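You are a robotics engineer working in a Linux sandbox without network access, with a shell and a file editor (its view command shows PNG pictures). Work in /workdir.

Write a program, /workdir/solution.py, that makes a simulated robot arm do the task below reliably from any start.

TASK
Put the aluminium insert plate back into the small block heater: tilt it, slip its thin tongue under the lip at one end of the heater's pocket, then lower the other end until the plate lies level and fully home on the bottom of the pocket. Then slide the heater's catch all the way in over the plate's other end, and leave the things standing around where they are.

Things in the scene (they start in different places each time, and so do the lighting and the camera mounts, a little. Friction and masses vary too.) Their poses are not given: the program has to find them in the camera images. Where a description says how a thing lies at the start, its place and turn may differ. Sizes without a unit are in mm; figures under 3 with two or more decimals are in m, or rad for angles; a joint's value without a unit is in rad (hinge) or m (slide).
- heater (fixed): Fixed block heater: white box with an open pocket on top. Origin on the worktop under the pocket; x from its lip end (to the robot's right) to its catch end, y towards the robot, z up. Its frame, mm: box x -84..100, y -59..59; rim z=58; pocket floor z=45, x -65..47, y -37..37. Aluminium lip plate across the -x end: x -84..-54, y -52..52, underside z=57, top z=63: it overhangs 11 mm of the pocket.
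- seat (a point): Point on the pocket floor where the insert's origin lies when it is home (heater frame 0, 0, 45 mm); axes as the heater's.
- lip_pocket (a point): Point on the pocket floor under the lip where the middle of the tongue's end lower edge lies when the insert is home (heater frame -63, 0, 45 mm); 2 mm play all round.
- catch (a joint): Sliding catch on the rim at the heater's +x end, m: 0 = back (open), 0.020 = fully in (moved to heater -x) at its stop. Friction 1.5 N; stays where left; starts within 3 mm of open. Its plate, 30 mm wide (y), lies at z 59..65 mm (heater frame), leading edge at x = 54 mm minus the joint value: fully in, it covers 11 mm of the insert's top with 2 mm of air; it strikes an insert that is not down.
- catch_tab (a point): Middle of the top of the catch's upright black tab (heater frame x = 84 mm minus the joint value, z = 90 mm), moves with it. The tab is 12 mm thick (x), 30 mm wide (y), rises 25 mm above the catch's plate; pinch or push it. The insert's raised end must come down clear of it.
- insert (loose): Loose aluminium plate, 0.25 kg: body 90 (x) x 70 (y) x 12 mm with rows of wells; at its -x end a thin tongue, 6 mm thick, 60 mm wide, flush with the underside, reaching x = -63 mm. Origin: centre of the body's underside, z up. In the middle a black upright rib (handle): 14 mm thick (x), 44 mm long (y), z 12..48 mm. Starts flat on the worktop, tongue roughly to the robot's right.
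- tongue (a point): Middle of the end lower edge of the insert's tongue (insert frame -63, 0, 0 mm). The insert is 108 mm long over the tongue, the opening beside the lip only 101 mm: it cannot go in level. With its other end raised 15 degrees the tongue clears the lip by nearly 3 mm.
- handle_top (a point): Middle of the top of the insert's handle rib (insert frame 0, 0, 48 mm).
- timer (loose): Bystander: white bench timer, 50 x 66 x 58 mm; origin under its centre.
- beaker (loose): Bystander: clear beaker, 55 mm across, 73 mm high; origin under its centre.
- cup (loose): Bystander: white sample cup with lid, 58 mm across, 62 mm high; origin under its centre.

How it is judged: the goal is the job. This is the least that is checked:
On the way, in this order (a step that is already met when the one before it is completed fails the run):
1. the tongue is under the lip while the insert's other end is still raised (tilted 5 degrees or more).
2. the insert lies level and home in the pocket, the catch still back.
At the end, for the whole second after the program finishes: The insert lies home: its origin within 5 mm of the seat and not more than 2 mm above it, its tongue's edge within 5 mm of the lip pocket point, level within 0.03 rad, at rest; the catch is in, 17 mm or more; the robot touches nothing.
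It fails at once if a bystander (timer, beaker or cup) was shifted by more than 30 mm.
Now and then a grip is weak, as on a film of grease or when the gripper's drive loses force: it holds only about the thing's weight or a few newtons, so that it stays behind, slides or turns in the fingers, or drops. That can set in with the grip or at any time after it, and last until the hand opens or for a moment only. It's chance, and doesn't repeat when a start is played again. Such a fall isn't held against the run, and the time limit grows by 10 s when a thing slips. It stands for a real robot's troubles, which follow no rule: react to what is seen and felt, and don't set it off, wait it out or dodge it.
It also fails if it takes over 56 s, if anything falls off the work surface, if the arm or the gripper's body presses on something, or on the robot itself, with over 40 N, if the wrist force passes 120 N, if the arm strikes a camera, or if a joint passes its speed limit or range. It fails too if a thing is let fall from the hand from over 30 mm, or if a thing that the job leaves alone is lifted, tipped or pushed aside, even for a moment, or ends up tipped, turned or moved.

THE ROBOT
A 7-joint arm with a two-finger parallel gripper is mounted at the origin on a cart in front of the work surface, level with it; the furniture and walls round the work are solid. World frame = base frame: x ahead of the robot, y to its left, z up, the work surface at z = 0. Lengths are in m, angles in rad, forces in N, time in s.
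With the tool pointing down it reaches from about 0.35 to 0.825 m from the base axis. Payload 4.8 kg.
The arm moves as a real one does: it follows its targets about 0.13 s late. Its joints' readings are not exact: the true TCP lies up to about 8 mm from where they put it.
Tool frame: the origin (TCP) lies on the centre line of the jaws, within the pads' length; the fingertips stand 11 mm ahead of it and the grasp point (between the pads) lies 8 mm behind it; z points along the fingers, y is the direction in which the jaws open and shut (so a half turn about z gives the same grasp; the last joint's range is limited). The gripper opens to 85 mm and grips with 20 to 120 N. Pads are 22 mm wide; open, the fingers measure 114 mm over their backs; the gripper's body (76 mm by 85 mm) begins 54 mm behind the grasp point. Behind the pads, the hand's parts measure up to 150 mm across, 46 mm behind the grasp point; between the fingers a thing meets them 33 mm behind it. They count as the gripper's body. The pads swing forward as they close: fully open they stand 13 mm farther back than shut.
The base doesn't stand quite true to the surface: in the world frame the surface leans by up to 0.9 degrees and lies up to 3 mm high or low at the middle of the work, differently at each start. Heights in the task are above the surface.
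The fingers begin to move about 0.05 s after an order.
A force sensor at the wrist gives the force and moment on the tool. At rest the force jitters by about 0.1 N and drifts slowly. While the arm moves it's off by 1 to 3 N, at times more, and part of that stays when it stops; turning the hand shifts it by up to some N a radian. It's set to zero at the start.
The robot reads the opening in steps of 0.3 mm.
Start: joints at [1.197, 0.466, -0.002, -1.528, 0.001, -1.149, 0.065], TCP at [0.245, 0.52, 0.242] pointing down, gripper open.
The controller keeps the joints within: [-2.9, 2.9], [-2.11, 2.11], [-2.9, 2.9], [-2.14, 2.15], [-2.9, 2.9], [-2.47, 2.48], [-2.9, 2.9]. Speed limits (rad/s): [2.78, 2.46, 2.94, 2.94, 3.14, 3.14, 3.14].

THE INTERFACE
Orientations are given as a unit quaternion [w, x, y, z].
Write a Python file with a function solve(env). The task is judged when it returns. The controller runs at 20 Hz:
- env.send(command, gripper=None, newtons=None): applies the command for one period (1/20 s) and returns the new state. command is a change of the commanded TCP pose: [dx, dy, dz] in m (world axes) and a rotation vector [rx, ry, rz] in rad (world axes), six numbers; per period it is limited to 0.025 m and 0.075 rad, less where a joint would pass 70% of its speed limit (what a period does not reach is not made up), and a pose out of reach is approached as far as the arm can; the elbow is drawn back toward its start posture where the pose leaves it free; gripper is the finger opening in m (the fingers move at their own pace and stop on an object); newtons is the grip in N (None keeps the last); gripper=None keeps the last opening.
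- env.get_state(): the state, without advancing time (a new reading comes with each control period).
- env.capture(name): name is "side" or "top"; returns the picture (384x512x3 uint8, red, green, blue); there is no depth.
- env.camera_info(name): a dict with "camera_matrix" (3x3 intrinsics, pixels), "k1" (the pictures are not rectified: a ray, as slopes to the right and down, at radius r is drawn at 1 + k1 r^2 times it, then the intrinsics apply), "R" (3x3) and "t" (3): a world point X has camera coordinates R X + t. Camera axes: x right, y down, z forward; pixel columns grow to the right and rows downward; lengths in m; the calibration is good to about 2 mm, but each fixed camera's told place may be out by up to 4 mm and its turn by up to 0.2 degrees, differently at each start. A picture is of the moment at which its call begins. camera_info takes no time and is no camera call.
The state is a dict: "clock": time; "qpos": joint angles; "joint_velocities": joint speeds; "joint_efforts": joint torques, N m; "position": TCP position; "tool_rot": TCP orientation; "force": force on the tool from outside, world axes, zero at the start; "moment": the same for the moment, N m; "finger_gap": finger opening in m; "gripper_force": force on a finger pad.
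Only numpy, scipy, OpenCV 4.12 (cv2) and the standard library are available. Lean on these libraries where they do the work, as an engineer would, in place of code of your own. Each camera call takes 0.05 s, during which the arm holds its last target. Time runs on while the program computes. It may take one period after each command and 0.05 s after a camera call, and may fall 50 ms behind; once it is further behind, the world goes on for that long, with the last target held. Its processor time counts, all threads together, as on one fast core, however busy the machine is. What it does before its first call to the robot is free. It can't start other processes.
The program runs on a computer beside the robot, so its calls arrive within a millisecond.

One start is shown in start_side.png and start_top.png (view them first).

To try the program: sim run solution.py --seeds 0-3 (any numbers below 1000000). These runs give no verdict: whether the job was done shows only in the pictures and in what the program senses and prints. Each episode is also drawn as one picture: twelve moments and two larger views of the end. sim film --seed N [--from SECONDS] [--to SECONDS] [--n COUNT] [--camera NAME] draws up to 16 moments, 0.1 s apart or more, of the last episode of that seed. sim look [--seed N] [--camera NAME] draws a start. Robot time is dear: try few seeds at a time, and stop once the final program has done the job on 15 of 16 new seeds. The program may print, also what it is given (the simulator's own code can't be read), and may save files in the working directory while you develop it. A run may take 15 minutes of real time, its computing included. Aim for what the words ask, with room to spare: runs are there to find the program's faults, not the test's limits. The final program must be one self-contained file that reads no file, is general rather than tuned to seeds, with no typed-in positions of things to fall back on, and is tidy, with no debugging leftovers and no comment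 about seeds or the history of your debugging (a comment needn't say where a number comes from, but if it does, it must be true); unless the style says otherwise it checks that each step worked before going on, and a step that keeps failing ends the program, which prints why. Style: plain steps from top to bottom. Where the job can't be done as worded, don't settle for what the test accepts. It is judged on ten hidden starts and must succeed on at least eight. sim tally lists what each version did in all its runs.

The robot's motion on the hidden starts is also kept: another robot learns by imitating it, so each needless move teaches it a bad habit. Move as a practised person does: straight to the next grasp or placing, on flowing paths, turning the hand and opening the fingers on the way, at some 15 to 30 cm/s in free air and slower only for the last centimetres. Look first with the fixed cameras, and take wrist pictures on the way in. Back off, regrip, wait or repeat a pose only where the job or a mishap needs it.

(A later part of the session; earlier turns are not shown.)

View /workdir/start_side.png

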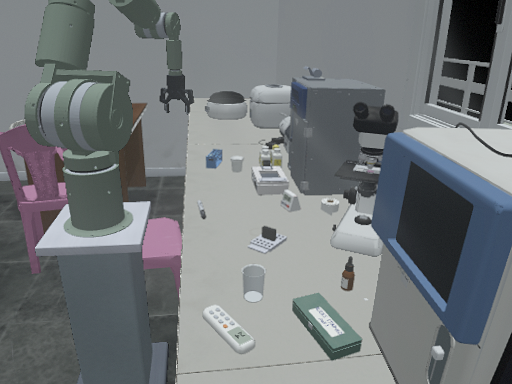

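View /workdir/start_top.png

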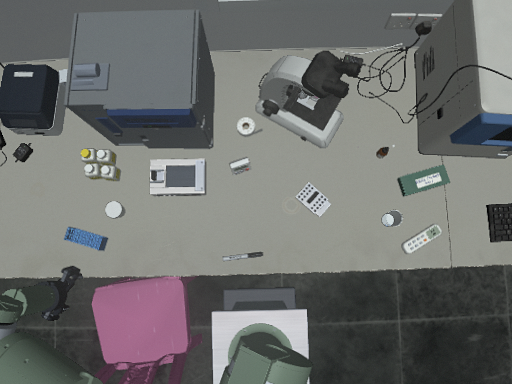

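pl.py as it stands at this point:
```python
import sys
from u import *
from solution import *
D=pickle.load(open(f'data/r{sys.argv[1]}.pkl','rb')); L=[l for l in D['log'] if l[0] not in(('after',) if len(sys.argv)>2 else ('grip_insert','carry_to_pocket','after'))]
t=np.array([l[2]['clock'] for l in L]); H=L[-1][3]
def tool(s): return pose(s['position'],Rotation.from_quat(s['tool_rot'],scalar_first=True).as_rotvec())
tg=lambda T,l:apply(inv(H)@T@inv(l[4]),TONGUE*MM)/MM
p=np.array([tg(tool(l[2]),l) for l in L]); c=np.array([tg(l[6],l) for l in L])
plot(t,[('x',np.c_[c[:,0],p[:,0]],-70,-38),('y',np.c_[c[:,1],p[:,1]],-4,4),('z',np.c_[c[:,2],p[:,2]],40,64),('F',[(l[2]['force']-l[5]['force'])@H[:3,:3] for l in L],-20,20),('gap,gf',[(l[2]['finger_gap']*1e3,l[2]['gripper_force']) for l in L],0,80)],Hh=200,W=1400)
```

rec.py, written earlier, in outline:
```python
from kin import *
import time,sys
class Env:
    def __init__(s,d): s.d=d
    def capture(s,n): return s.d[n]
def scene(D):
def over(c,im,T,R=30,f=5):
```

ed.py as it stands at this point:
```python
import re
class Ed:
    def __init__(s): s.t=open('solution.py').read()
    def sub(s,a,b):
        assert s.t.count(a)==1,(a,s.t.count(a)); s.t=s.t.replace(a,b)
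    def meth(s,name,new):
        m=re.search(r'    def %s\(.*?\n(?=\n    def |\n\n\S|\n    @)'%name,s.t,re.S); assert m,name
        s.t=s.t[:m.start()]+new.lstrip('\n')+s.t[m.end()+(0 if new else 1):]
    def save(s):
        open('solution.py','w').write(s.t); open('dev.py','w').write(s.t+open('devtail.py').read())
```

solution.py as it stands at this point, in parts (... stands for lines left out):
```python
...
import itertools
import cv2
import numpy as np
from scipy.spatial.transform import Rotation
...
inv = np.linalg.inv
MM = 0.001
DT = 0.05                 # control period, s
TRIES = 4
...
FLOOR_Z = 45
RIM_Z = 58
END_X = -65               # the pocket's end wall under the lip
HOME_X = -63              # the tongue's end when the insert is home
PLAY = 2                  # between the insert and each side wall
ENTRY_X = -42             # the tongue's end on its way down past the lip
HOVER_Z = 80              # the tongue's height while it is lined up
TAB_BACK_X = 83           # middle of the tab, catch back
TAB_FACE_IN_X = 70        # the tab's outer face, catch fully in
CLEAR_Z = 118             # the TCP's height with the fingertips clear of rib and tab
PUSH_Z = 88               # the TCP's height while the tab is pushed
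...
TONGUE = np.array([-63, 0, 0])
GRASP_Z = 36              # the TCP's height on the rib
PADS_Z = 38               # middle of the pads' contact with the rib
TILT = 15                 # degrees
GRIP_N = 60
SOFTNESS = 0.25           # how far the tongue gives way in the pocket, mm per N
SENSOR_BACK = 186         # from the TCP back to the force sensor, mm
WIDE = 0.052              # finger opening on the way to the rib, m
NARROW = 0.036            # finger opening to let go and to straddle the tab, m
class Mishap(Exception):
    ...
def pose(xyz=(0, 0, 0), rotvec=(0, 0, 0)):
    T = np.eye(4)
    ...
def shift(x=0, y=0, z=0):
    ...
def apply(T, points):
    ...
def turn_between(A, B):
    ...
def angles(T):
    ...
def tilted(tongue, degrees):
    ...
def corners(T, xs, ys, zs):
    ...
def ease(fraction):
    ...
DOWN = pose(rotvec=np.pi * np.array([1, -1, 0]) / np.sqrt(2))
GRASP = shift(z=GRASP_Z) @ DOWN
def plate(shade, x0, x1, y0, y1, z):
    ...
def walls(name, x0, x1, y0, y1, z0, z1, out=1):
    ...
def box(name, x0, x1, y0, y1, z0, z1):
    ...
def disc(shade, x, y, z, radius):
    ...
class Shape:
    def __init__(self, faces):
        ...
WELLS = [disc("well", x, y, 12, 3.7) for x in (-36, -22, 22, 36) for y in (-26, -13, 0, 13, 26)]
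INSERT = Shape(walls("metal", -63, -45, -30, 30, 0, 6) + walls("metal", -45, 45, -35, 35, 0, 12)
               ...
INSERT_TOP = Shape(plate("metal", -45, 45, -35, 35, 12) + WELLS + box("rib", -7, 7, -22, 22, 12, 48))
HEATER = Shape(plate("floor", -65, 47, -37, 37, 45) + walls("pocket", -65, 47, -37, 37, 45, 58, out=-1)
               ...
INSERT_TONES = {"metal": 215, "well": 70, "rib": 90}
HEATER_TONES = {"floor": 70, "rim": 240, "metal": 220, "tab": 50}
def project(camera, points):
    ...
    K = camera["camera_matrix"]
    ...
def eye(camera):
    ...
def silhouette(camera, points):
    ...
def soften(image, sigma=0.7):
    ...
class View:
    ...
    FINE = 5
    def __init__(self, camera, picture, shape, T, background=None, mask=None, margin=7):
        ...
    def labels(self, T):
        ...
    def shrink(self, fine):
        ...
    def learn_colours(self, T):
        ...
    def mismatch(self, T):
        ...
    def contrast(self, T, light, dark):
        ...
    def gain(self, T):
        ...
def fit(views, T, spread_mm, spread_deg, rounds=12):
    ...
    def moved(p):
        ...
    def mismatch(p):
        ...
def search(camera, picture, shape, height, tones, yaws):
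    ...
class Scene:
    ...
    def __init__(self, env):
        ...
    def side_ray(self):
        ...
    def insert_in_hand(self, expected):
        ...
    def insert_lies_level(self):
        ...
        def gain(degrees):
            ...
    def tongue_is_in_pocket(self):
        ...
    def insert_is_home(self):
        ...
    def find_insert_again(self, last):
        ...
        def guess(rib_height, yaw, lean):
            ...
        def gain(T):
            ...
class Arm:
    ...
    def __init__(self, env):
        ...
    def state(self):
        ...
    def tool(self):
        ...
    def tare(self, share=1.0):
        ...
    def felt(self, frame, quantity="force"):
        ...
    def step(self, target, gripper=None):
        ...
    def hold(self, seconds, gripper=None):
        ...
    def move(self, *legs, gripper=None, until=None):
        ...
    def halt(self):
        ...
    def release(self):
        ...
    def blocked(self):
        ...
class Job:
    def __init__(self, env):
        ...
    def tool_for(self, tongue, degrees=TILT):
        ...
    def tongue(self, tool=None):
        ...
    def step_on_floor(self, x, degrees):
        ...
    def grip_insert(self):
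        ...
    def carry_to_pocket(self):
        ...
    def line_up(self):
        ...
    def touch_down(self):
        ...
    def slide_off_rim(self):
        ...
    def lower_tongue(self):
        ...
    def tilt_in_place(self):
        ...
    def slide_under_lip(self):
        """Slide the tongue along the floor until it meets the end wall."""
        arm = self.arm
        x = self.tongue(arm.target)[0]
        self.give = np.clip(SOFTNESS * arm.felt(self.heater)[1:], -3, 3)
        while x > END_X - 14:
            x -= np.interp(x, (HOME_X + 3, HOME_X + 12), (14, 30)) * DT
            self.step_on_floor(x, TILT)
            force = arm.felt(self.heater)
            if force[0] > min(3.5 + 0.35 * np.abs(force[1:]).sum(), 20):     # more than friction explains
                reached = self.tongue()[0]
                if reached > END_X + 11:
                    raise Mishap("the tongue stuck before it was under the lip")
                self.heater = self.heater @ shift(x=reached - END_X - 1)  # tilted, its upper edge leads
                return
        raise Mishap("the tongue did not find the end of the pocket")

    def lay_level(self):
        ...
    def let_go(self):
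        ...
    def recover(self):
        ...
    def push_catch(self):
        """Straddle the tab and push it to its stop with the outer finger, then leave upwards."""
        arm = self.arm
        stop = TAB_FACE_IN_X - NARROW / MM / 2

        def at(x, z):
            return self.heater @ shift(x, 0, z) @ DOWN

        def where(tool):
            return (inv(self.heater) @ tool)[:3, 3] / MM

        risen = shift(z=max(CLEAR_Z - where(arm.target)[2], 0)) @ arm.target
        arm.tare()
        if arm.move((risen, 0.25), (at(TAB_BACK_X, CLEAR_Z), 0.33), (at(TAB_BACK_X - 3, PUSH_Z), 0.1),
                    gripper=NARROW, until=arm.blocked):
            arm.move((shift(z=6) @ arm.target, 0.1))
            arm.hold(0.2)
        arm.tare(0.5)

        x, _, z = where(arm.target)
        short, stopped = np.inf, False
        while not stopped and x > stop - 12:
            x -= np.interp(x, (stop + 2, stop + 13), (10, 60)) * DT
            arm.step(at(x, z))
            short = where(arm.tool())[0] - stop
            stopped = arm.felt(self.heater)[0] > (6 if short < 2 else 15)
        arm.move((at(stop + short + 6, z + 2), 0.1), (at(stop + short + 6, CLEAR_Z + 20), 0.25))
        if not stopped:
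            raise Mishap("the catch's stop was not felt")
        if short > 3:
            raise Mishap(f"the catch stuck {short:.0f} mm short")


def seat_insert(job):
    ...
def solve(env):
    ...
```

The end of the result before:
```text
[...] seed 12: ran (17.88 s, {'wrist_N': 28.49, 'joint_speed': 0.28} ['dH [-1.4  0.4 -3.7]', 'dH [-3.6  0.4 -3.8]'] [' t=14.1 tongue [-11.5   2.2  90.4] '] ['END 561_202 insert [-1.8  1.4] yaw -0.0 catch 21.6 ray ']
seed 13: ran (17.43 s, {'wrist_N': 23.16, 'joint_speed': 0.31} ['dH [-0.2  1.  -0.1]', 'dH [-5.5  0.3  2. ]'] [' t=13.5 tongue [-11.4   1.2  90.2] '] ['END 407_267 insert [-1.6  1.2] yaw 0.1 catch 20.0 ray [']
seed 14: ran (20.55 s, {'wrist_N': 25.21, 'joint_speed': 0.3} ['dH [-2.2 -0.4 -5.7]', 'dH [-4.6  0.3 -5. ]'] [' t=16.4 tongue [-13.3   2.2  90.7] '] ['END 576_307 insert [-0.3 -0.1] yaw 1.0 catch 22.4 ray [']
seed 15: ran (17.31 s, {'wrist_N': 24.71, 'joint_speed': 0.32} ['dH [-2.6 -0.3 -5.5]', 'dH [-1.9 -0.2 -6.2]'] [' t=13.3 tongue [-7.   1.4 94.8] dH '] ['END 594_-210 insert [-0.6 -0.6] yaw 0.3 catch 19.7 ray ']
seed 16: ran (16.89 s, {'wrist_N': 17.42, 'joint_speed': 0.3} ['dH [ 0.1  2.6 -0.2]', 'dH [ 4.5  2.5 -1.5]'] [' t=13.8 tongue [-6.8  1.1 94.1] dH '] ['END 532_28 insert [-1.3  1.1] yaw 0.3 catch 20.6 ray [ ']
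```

```bash
cd /workdir; grep -A12 "^seed 14:" log; grep "14 drawn" log; cp $(grep "14 drawn" log | awk '{print $NF}') pics/f.png; python3 pl.py 576_307; cat > st.py <<'E'
from rec import *
ims=[]
for f in sorted(glob.glob('data/r*.pkl')):
    D=pickle.load(open(f,'rb')); L=[l for l in D['log'] if l[0]=='push_catch']
    if not L: continue
    P=np.array([(inv(l[3])@tool(l[2]))[:3,3]*1e3 for l in L]); F=np.array([(l[2]['force']-l[5]['force'])@l[3][:3,:3] for l in L])
    i=20+np.argmax(F[20:,0]>6)
    g=[l for l in D['log'] if l[0]=='grip_insert']; c=[l for l in D['log'] if l[0]=='carry_to_pocket']
    fz=lambda L:max(abs((l[2]['force']-l[5]['force'])[2]) for l in L)
    print(f,'short %.1f'%(P[i,0]-52),'Fz max approach %.1f carry %.1f catch %.1f'%(fz(g[:-8]),fz(c),fz(L[:22])),'grip',[round(l[2]['gripper_force']) for l in g[-3:]])
    s=scene(D); im=D['pics'][-2][2]
    X,Y=np.meshgrid(np.arange(-95,115,.6),np.arange(-68,68,.6)); uv=project(s.top,apply(s.heater,np.stack([X,-Y,0*X+60],-1)*MM)).astype(np.float32)
    ims.append(cv2.remap(im,uv,None,cv2.INTER_CUBIC)[...,::-1])
sheet(ims,5)
E
python3 st.py
```

View /workdir/pics/p.png

View /workdir/pics/z.png

View /workdir/pics/f.png

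```text
seed 14: ran (20.55 s, 0.25 s of it while the program computed)
  peaks (forces smoothed over 0.04 s; joint_speed as a share of its limit): {'wrist_N': 25.21, 'joint_speed': 0.3}
  printed:
    grip_insert      t=4.9 tongue [-651.3  108.9   -0.9] dH [-0. -0.  0.] Fmax 4 grip 0
    carry_to_pocket  t=8.2 tongue [-41.2  -1.5  90.7] dH [-0. -0.  0.] Fmax 6 grip 61
    line_up          t=8.4 tongue [-37.   -2.1  87.5] dH [-2.2 -0.4 -5.7] Fmax 3 grip 61
    touch_down       t=10.3 tongue [-41.6  -0.5  45.7] dH [-2.2 -0.4 -5.7] Fmax 7 grip 61
    slide_under_lip  t=12.0 tongue [-64.   -1.4  44.8] dH [-4.6  0.3 -5. ] Fmax 22 grip 63
    lay_level        t=13.4 tongue [-64.2  -0.4  45.8] dH [-4.6  0.3 -5. ] Fmax 22 grip 61
    let_go           t=13.7 tongue [-64.9  -0.4  45.7] dH [-4.6  0.3 -5. ] Fmax 3 grip 0
    push_catch       t=16.4 tongue [-13.3   2.2  90.7] dH [-4.6  0.3 -5. ] Fmax 29 grip 0
    Done: the insert is home and the catch is in.
    END 576_307 insert [-0.3 -0.1] yaw 1.0 catch 22.4 ray [ 8.8 -3.5 -3.2]
seed 14 drawn, picture: /workdir/pics/film_39_14.png
data/r391_-291.pkl short 0.8 Fz max approach 3.8 carry 146.3 catch 2.3 grip [0, 59, 58]
data/r407_267.pkl short -0.6 Fz max approach 4.4 carry 6.2 catch 2.2 grip [0, 61, 61]
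data/r430_219.pkl short 0.0 Fz max approach 2.6 carry 6.7 catch 1.7 grip [0, 61, 61]
data/r432_-172.pkl short -0.5 Fz max approach 14.1 carry 65.9 catch 2.9 grip [0, 58, 58]
data/r462_-318.pkl short -1.7 Fz max approach 2.1 carry 4.8 catch 3.0 grip [1, 61, 58]
data/r475_-184.pkl short -1.5 Fz max approach 4.7 carry 5.6 catch 2.8 grip [0, 61, 61]
data/r488_242.pkl short -0.6 Fz max approach 2.5 carry 5.4 catch 2.9 grip [0, 59, 58]
data/r489_-123.pkl short -1.7 Fz max approach 3.6 carry 3.4 catch 2.2 grip [0, 59, 59]
data/r514_60.pkl short -1.0 Fz max approach 2.9 carry 6.2 catch 2.7 grip [0, 63, 63]
data/r515_-201.pkl short -0.5 Fz max approach 2.4 carry 4.8 catch 1.8 grip [0, 59, 59]
data/r517_152.pkl short -0.2 Fz max approach 3.3 carry 4.9 catch 2.0 grip [0, 60, 59]
data/r532_28.pkl short -1.2 Fz max approach 2.9 carry 5.9 catch 3.0 grip [0, 61, 61]
data/r561_202.pkl short -0.6 Fz max approach 3.5 carry 5.5 catch 2.5 grip [1, 61, 61]
data/r562_-263.pkl short 0.7 Fz max approach 4.4 carry 6.5 catch 2.8 grip [2, 61, 58]
data/r576_307.pkl short -1.3 Fz max approach 2.8 carry 6.1 catch 1.6 grip [0, 61, 61]
data/r594_-210.pkl short -0.7 Fz max approach 2.8 carry 4.8 catch 2.3 grip [0, 60, 58]
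data/r599_193.pkl short -1.4 Fz max approach 4.2 carry 2.8 catch 2.6 grip [0, 62, 62]
```

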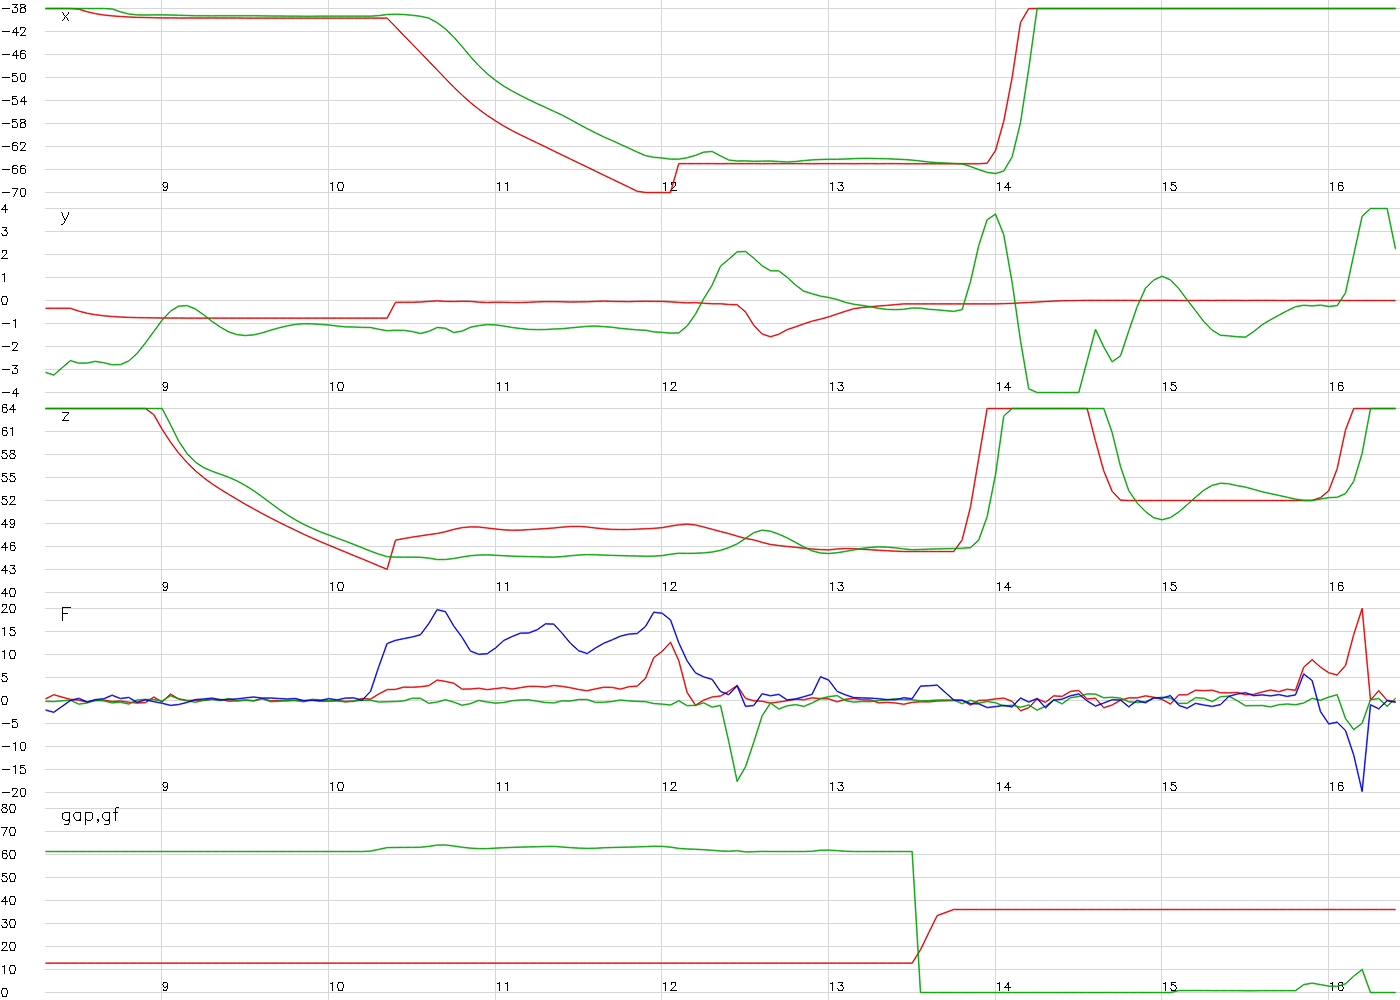

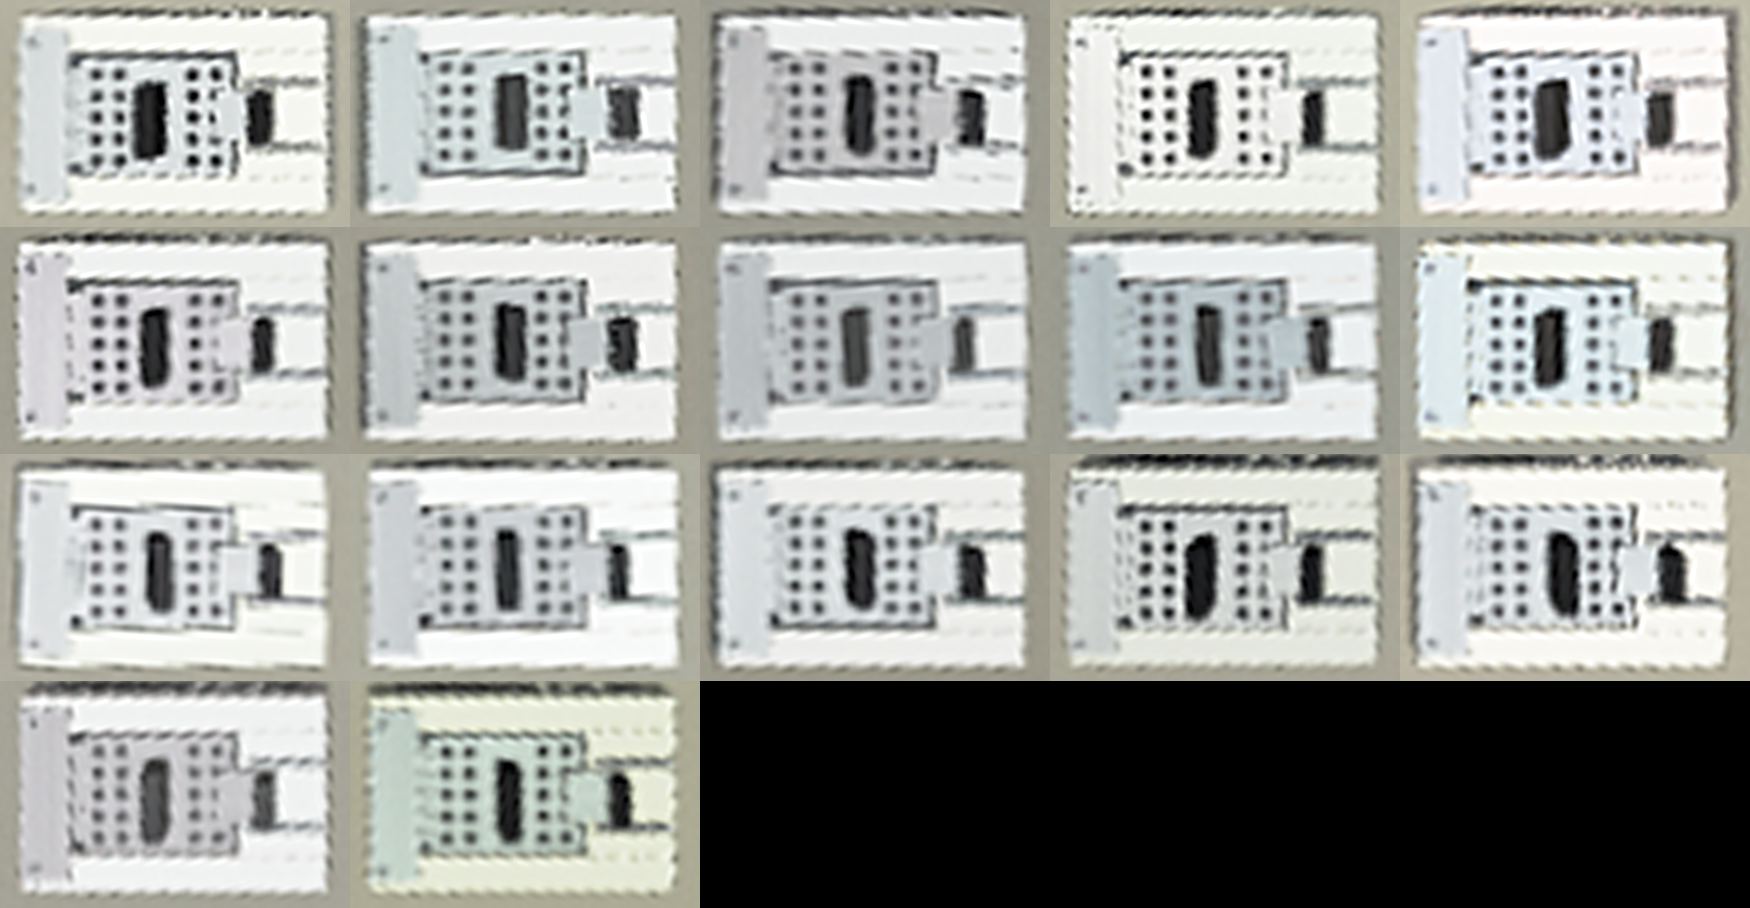

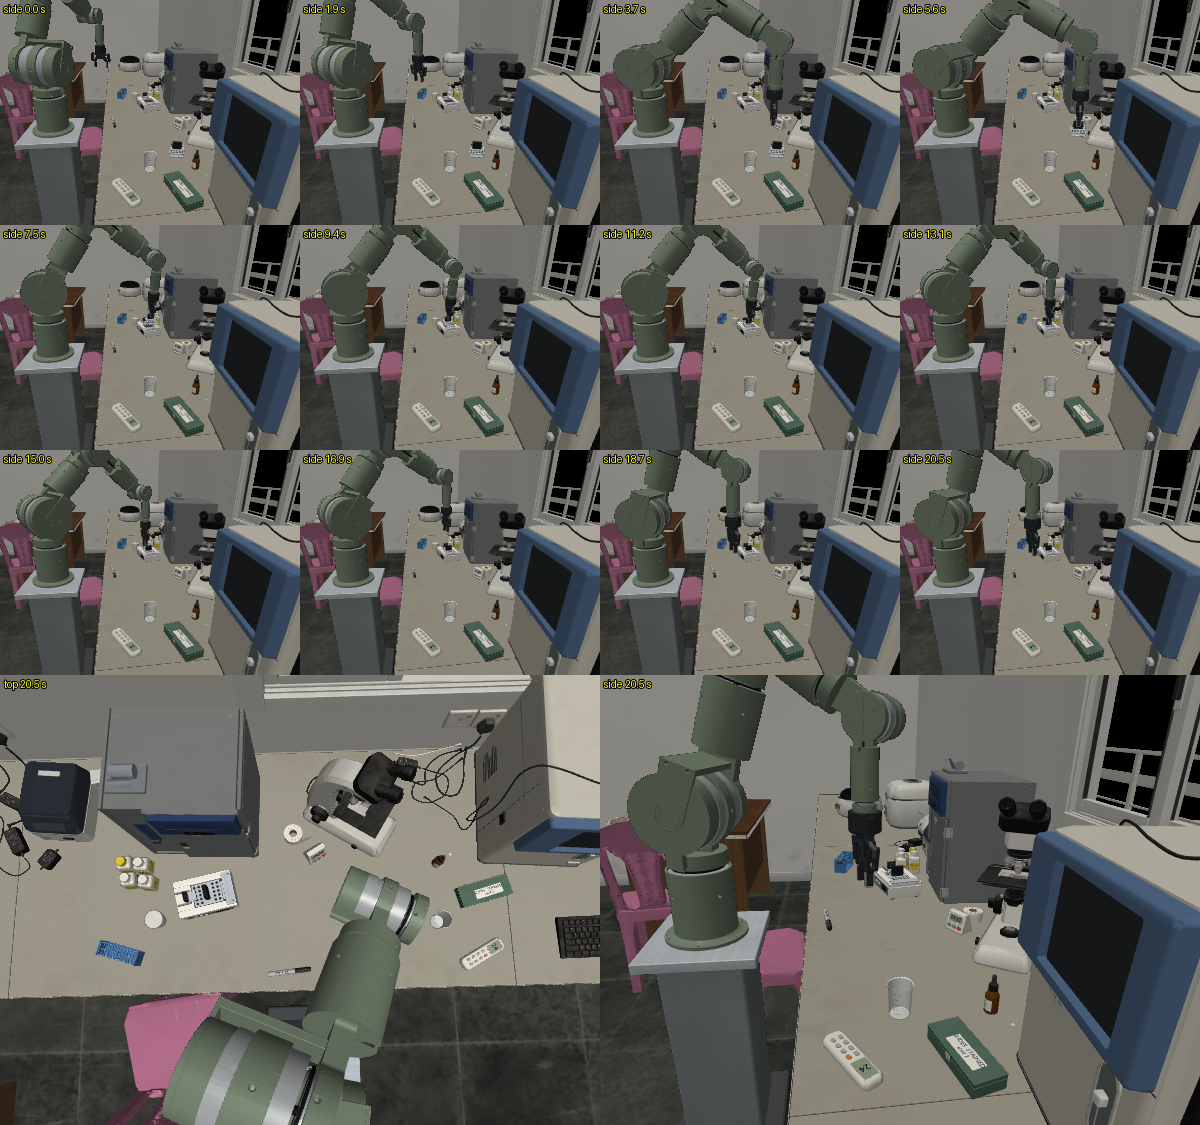

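```bash
cd /workdir; python3 - <<'E'
from ed import *
e=Ed()
e.sub("arm.move((at(stop + short + 6, z + 2), 0.1), (at(stop + short + 6, CLEAR_Z + 20), 0.25))","free = stop + short + 12             # the tab midway between the fingers\n        arm.move((at(free, z), 0.06), (at(free, CLEAR_Z + 20), 0.15))")
e.sub("x > stop - 12","x > stop - 16")
e.sub("while x > END_X - 14","while x > END_X - 20")
e.save()
E
cat > fault.py <<'E'

def make_fault(job):
    key='%d_%d'%tuple(np.round(job.scene.heater[:2,3]*1e3))
    phase,tick,width,dur=FAULTS[key]; st={'n':None}
    def f(s,g,n):
        if st['n'] is None and s.phase==phase and (tick(job.tongue()) if callable(tick) else s.n>=tick):
            st['n']=0; print('FAULT',phase,width,dur,job.tongue())
            if dur==0: job.heater=job.heater@shift(y=width)
        if st['n'] is not None and dur:
            st['n']+=1
            if st['n']<=dur: return width,n
            if st['n']==dur+1: return 0,n
        return g,n
    return f
E
(cat dev.py fault.py; cat <<'E'
FAULTS={'488_242':('carry_to_pocket',17,.024,4),'515_-201':('line_up',1,.024,5),'430_219':('touch_down',1,4,0),'462_-318':('carry_to_pocket',25,.0155,1),'562_-263':('touch_down',1,-4,0),'561_202':('carry_to_pocket',lambda p:p[0]>-175,.024,4),'407_267':('slide_under_lip',8,.02,4),'594_-210':('carry_to_pocket',lambda p:p[0]<40,.024,4)}
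E
) > e.py; sim run e.py --seeds 7-13,15 > log; grep -v drawn log | cut -c1-130; for k in $(grep END log | awk '{print $2}'); do cp data/r$k.pkl rec/b$k.pkl; done; OMP_NUM_THREADS=1 python3 rec.py 'rec/b*'
```

View /workdir/pics/z.png

```text
seed 7: ran (23.98 s, 2.03 s of it while the program computed)
  peaks (forces smoothed over 0.04 s; joint_speed as a share of its limit): {'wrist_N': 16.27, 'joint_speed': 0.36}
  printed:
    grip_insert      t=3.8 tongue [-325.2 -105.1    0. ] dH [ 0. -0.  0.] Fmax 5 grip 0
    FAULT carry_to_pocket 0.024 4 [-289.4  -89.4   99. ]
    carry_to_pocket  t=5.0 tongue [-181.   -43.9   94. ] dH [ 0. -0.  0.] Fmax 6 grip 0
    Mishap: the insert slipped out of the fingers.
    recover          t=8.9 tongue [-564.6   20.7  184.8] dH [ 0. -0.  0.] Fmax 5 grip 0
    grip_insert      t=11.1 tongue [-236.4  -69.5   -1.3] dH [ 0. -0.  0.] Fmax 20 grip 0
    carry_to_pocket  t=12.5 tongue [-44.7  -1.3  93.9] dH [ 0. -0.  0.] Fmax 6 grip 58
    line_up          t=12.6 tongue [-39.7   2.2  83.7] dH [ 0.1 -2.7  0. ] Fmax 5 grip 58
    touch_down       t=14.4 tongue [-41.2  -0.1  45.5] dH [ 0.1 -2.7  0. ] Fmax 4 grip 58
    slide_under_lip  t=15.6 tongue [-64.   -0.2  46.2] dH [-1.3 -2.8  0.5] Fmax 20 grip 58
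    lay_level        t=17.0 tongue [-65.4   2.3  45.5] dH [-1.3 -2.8  0.5] Fmax 15 grip 58
    let_go           t=17.3 tongue [-66.9   1.2  46.4] dH [-1.3 -2.8  0.5] Fmax 8 grip 0
    push_catch       t=20.1 tongue [-0.3 -1.1 95.3] dH [-1.3 -2.8  0.5] Fmax 17 grip 0
    Done: the insert is home and the catch is in.
    END 488_242 insert [-1.7  1.2] yaw -0.1 catch 19.9 ray [ 9.5  0.4 -3. ]
seed 8: ran (22.23 s, 1.98 s of it while the program computed)
  peaks (forces smoothed over 0.04 s; joint_speed as a share of its limit): {'wrist_N': 27.47, 'joint_speed': 0.35}
  printed:
    grip_insert      t=3.0 tongue [340.8 -51.   -0.2] dH [0. 0. 0.] Fmax 7 grip 0
    carry_to_pocket  t=5.4 tongue [-43.3  -3.5  94.1] dH [0. 0. 0.] Fmax 9 grip 59
    FAULT line_up 0.024 5 [-43.3  -3.5  94.1]
    line_up          t=5.6 tongue [-41.6   0.5  73.6] dH [ 2.  -0.2  3.8] Fmax 5 grip 0
    touch_down       t=6.0 tongue [-42.6  -1.7  71. ] dH [ 2.  -0.2  3.8] Fmax 1 grip 0
    Mishap: the insert slipped out of the fingers.
    recover          t=9.9 tongue [345.7  29.3 180.6] dH [ 2.  -0.2  3.8] Fmax 4 grip 0
    grip_insert      t=12.5 tongue [-44.2  -4.8  45.2] dH [ 2.  -0.2  3.8] Fmax 24 grip 0
    slide_under_lip  t=14.0 tongue [-64.   -0.3  45.3] dH [ 2.6 -2.1  4. ] Fmax 9 grip 59
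    lay_level        t=15.4 tongue [-63.7  -1.7  45.2] dH [ 2.6 -2.1  4. ] Fmax 28 grip 59
    let_go           t=15.7 tongue [-66.2  -1.4  45.3] dH [ 2.6 -2.1  4. ] Fmax 15 grip 0
    push_catch       t=18.4 tongue [  3.2   0.4 101.2] dH [ 2.6 -2.1  4. ] Fmax 14 grip 0
    Done: the insert is home and the catch is in.
    END 515_-201 insert [-2.2 -2.3] yaw -0.2 catch 18.8 ray [ 8.4 -3.  -4.5]
seed 9: ran (18.79 s, 0.24 s of it while the program computed)
  peaks (forces smoothed over 0.04 s; joint_speed as a share of its limit): {'wrist_N': 28.74, 'joint_speed': 0.31}
  printed:
    grip_insert      t=4.5 tongue [-500.7 -123.2   -0.3] dH [0. 0. 0.] Fmax 12 grip 0
    carry_to_pocket  t=7.2 tongue [-41.3  -2.5  89.5] dH [0. 0. 0.] Fmax 7 grip 61
    line_up          t=7.3 tongue [-40.5  -0.6  82. ] dH [ 0.   1.6 -1. ] Fmax 6 grip 61
    FAULT touch_down 4 0 [-40.5  -0.6  82. ]
    touch_down       t=9.1 tongue [-41.6  -1.3  45.9] dH [ 0.   5.6 -1. ] Fmax 10 grip 61
    slide_under_lip  t=10.5 tongue [-64.   -2.   45.4] dH [-1.7  6.2 -0.2] Fmax 17 grip 61
    lay_level        t=11.9 tongue [-65.2  -0.8  46.5] dH [-1.7  6.2 -0.2] Fmax 32 grip 61
    let_go           t=12.2 tongue [-66.7  -1.   46.8] dH [-1.7  6.2 -0.2] Fmax 21 grip 0
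    push_catch       t=15.0 tongue [  4.4  -1.6 100.6] dH [-1.7  6.2 -0.2] Fmax 13 grip 0
    Done: the insert is home and the catch is in.
    END 430_219 insert [-1.6  1. ] yaw 0.2 catch 21.3 ray [ 9.2 -2.1 -3.4]
seed 10: ran (19.04 s, 0.29 s of it while the program computed)
  peaks (forces smoothed over 0.04 s; joint_speed as a share of its limit): {'wrist_N': 32.61, 'joint_speed': 0.32}
  printed:
    grip_insert      t=2.9 tongue [425.6  82.8   0.3] dH [-0.  0.  0.] Fmax 52 grip 0
    FAULT carry_to_pocket 0.0155 1 [323.   60.6 115.6]
    carry_to_pocket  t=5.8 tongue [-42.6  -4.   88.8] dH [-0.  0.  0.] Fmax 6 grip 0
    line_up          t=5.9 tongue [-43.    4.7  72.2] dH [ 3.2 -3.5  5.3] Fmax 5 grip 61
    touch_down       t=7.3 tongue [-41.5  -0.2  48.6] dH [ 3.2 -3.5  5.3] Fmax 4 grip 61
    slide_under_lip  t=8.7 tongue [-64.   -0.4  46.2] dH [-3.3 -3.9  8.3] Fmax 15 grip 61
    lay_level        t=10.1 tongue [-62.4  -1.2  45.6] dH [-3.3 -3.9  8.3] Fmax 29 grip 62
    let_go           t=10.4 tongue [-65.3  -1.5  46.2] dH [-3.3 -3.9  8.3] Fmax 19 grip 0
    push_catch       t=14.6 tongue [-12.   -1.4 101.6] dH [-3.3 -3.9  8.3] Fmax 3 grip 0
    Stopped: the catch's stop was not felt.
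    END 462_-318 insert [-1.9 -2.6] yaw -0.1 catch 15.4 ray [ 8.7  0.6 -4.9]
seed 11: ran (18.32 s, 0.22 s of it while the program computed)
  peaks (forces smoothed over 0.04 s; joint_speed as a share of its limit): {'wrist_N': 22.88, 'joint_speed': 0.31}
  printed:
    grip_insert      t=2.4 tongue [458.3 291.3   0. ] dH [0. 0. 0.] Fmax 36 grip 0
    carry_to_pocket  t=5.8 tongue [-42.3  -4.9  93.9] dH [0. 0. 0.] Fmax 6 grip 58
    line_up          t=6.0 tongue [-40.9  -0.1  77.2] dH [0.6 1.3 1.2] Fmax 5 grip 59
    FAULT touch_down -4 0 [-40.9  -0.1  77.2]
    touch_down       t=6.9 tongue [-41.5  -0.1  53.7] dH [ 0.6 -2.7  1.2] Fmax 5 grip 59
    touch_down       t=8.6 tongue [-41.8  -1.2  45.4] dH [0.6 2.3 1.2] Fmax 5 grip 59
    slide_under_lip  t=9.7 tongue [-64.   -0.   45.7] dH [1.8 2.3 1.6] Fmax 12 grip 59
    lay_level        t=11.1 tongue [-64.1  -2.1  48.1] dH [1.8 2.3 1.6] Fmax 21 grip 59
    let_go           t=11.4 tongue [-66.   -2.4  47.4] dH [1.8 2.3 1.6] Fmax 9 grip 0
    push_catch       t=14.2 tongue [  1.2  -3.5 103.5] dH [1.8 2.3 1.6] Fmax 14 grip 0
    Done: the insert is home and the catch is in.
    END 562_-263 insert [-1.8 -1.8] yaw -0.0 catch 19.0 ray [ 8.9  0.1 -4.6]
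seed 12: ran (25.15 s, 1.5 s of it while the program computed)
  peaks (forces smoothed over 0.04 s; joint_speed as a share of its limit): {'wrist_N': 13.4, 'joint_speed': 0.29}
  printed:
    grip_insert      t=4.2 tongue [-407.5  -57.7   -0.1] dH [0. 0. 0.] Fmax 4 grip 0
    FAULT carry_to_pocket 0.024 4 [-164.1  -20.1   96.6]
    carry_to_pocket  t=6.1 tongue [-67.1  -1.4  93.7] dH [0. 0. 0.] Fmax 6 grip 0
    Mishap: the insert slipped out of the fingers.
    recover          t=9.8 tongue [-497.9   70.2  184.6] dH [0. 0. 0.] Fmax 6 grip 0
    grip_insert      t=12.3 tongue [-100.4  -10.9   67.4] dH [0. 0. 0.] Fmax 17 grip 0
    carry_to_pocket  t=13.2 tongue [-42.2  -6.5  98.4] dH [0. 0. 0.] Fmax 11 grip 60
    line_up          t=13.3 tongue [-42.   -1.5  86.1] dH [ 0.2 -1.4  0.3] Fmax 4 grip 60
    touch_down       t=15.1 tongue [-41.4  -0.3  46. ] dH [ 0.2 -1.4  0.3] Fmax 6 grip 60
    slide_under_lip  t=16.8 tongue [-64.   -0.3  44.7] dH [-3.3 -1.5  1.3] Fmax 16 grip 61
    lay_level        t=18.1 tongue [-64.5   0.6  45.6] dH [-3.3 -1.5  1.3] Fmax 16 grip 59
    let_go           t=18.4 tongue [-65.2   0.1  46.2] dH [-3.3 -1.5  1.3] Fmax 3 grip 0
    push_catch       t=21.3 tongue [  1.   -1.7 101.5] dH [-3.3 -1.5  1.3] Fmax 11 grip 0
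    Done: the insert is home and the catch is in.
    END 561_202 insert [-1.  -0.4] yaw 0.3 catch 21.4 ray [ 9.4  0.3 -3.4]
seed 13: ran (17.74 s, 0.19 s of it while the program computed)
  peaks (forces smoothed over 0.04 s; joint_speed as a share of its limit): {'wrist_N': 21.69, 'joint_speed': 0.31}
  printed:
    grip_insert      t=3.8 tongue [-333.1 -178.7   -0.2] dH [ 0. -0.  0.] Fmax 6 grip 0
    carry_to_pocket  t=5.9 tongue [-40.6  -2.3  88.8] dH [ 0. -0.  0.] Fmax 8 grip 61
    line_up          t=6.1 tongue [-42.2  -0.3  80.2] dH [-0.1  1.  -0.1] Fmax 4 grip 61
    touch_down       t=7.9 tongue [-41.7  -0.9  47.1] dH [-0.1  1.  -0.1] Fmax 5 grip 61
    FAULT slide_under_lip 0.02 4 [-39.3  -0.5  44.4]
    slide_under_lip  t=9.3 tongue [-64.   -0.4  47.2] dH [-6.5  0.3  2. ] Fmax 15 grip 0
    lay_level        t=10.7 tongue [-65.5   2.4  47.7] dH [-6.5  0.3  2. ] Fmax 24 grip 13
    let_go           t=11.0 tongue [-68.5   2.2  48.5] dH [-6.5  0.3  2. ] Fmax 22 grip 0
    push_catch       t=13.8 tongue [  3.2  -1.5 100.8] dH [-6.5  0.3  2. ] Fmax 17 grip 0
    Done: the insert is home and the catch is in.
    END 407_267 insert [-1.6 -1.4] yaw -0.1 catch 19.1 ray [ 9.4  1.  -3.1]
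seed 15: ran (24.49 s, 1.59 s of it while the program computed)
  peaks (forces smoothed over 0.04 s; joint_speed as a share of its limit): {'wrist_N': 22.2, 'joint_speed': 0.35}
  printed:
    grip_insert      t=3.0 tongue [274.  214.1   0. ] dH [ 0. -0.  0.] Fmax 29 grip 0
    FAULT carry_to_pocket 0.024 4 [ 28.5  54.1 118.8]
    carry_to_pocket  t=5.1 tongue [-35.5   9.2 117.3] dH [ 0. -0.  0.] Fmax 6 grip 0
    Mishap: the insert slipped out of the fingers.
    recover          t=9.0 tongue [295.8 295.2 184.4] dH [ 0. -0.  0.] Fmax 7 grip 0
    grip_insert      t=11.4 tongue [-22.2 121.2   1.4] dH [ 0. -0.  0.] Fmax 34 grip 0
    carry_to_pocket  t=12.6 tongue [-43.4   3.2  84.4] dH [ 0. -0.  0.] Fmax 4 grip 58
    line_up          t=12.7 tongue [-40.1   6.3  82.6] dH [-0.3 -3.  -0.8] Fmax 3 grip 59
    touch_down       t=14.8 tongue [-41.5  -0.3  45.5] dH [-0.3 -3.  -0.8] Fmax 5 grip 59
    slide_under_lip  t=16.2 tongue [-64.    0.   45.7] dH [-3.1 -3.  -0.3] Fmax 8 grip 59
    lay_level        t=17.6 tongue [-63.6  -1.4  48.4] dH [-3.1 -3.  -0.3] Fmax 19 grip 59
    let_go           t=17.9 tongue [-65.8  -1.8  47.8] dH [-3.1 -3.  -0.3] Fmax 10 grip 0
    push_catch       t=20.5 tongue [ 0.8 -0.7 98.2] dH [-3.1 -3.  -0.3] Fmax 10 grip 0
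    Done: the insert is home and the catch is in.
    END 594_-210 insert [-1.  -1.7] yaw -0.3 catch 19.7 ray [ 9.   0.3 -4.3]
8 run
rec/b488_242.pkl [-237.6  -70.2   -1.4] [-1.6 -0.5 40.3] False False 1.5s
rec/b515_-201.pkl [-46.4  -2.9  45.4] [ -0.9 -11.5   1.5] True False 1.6s
rec/b561_202.pkl [-100.6   -9.9   66.7] [-2.2  3.3 -3.4] False False 1.3s
rec/b594_-210.pkl [-22.  121.9   0.6] [-1.1 -1.4  8.5] False False 1.4s
```

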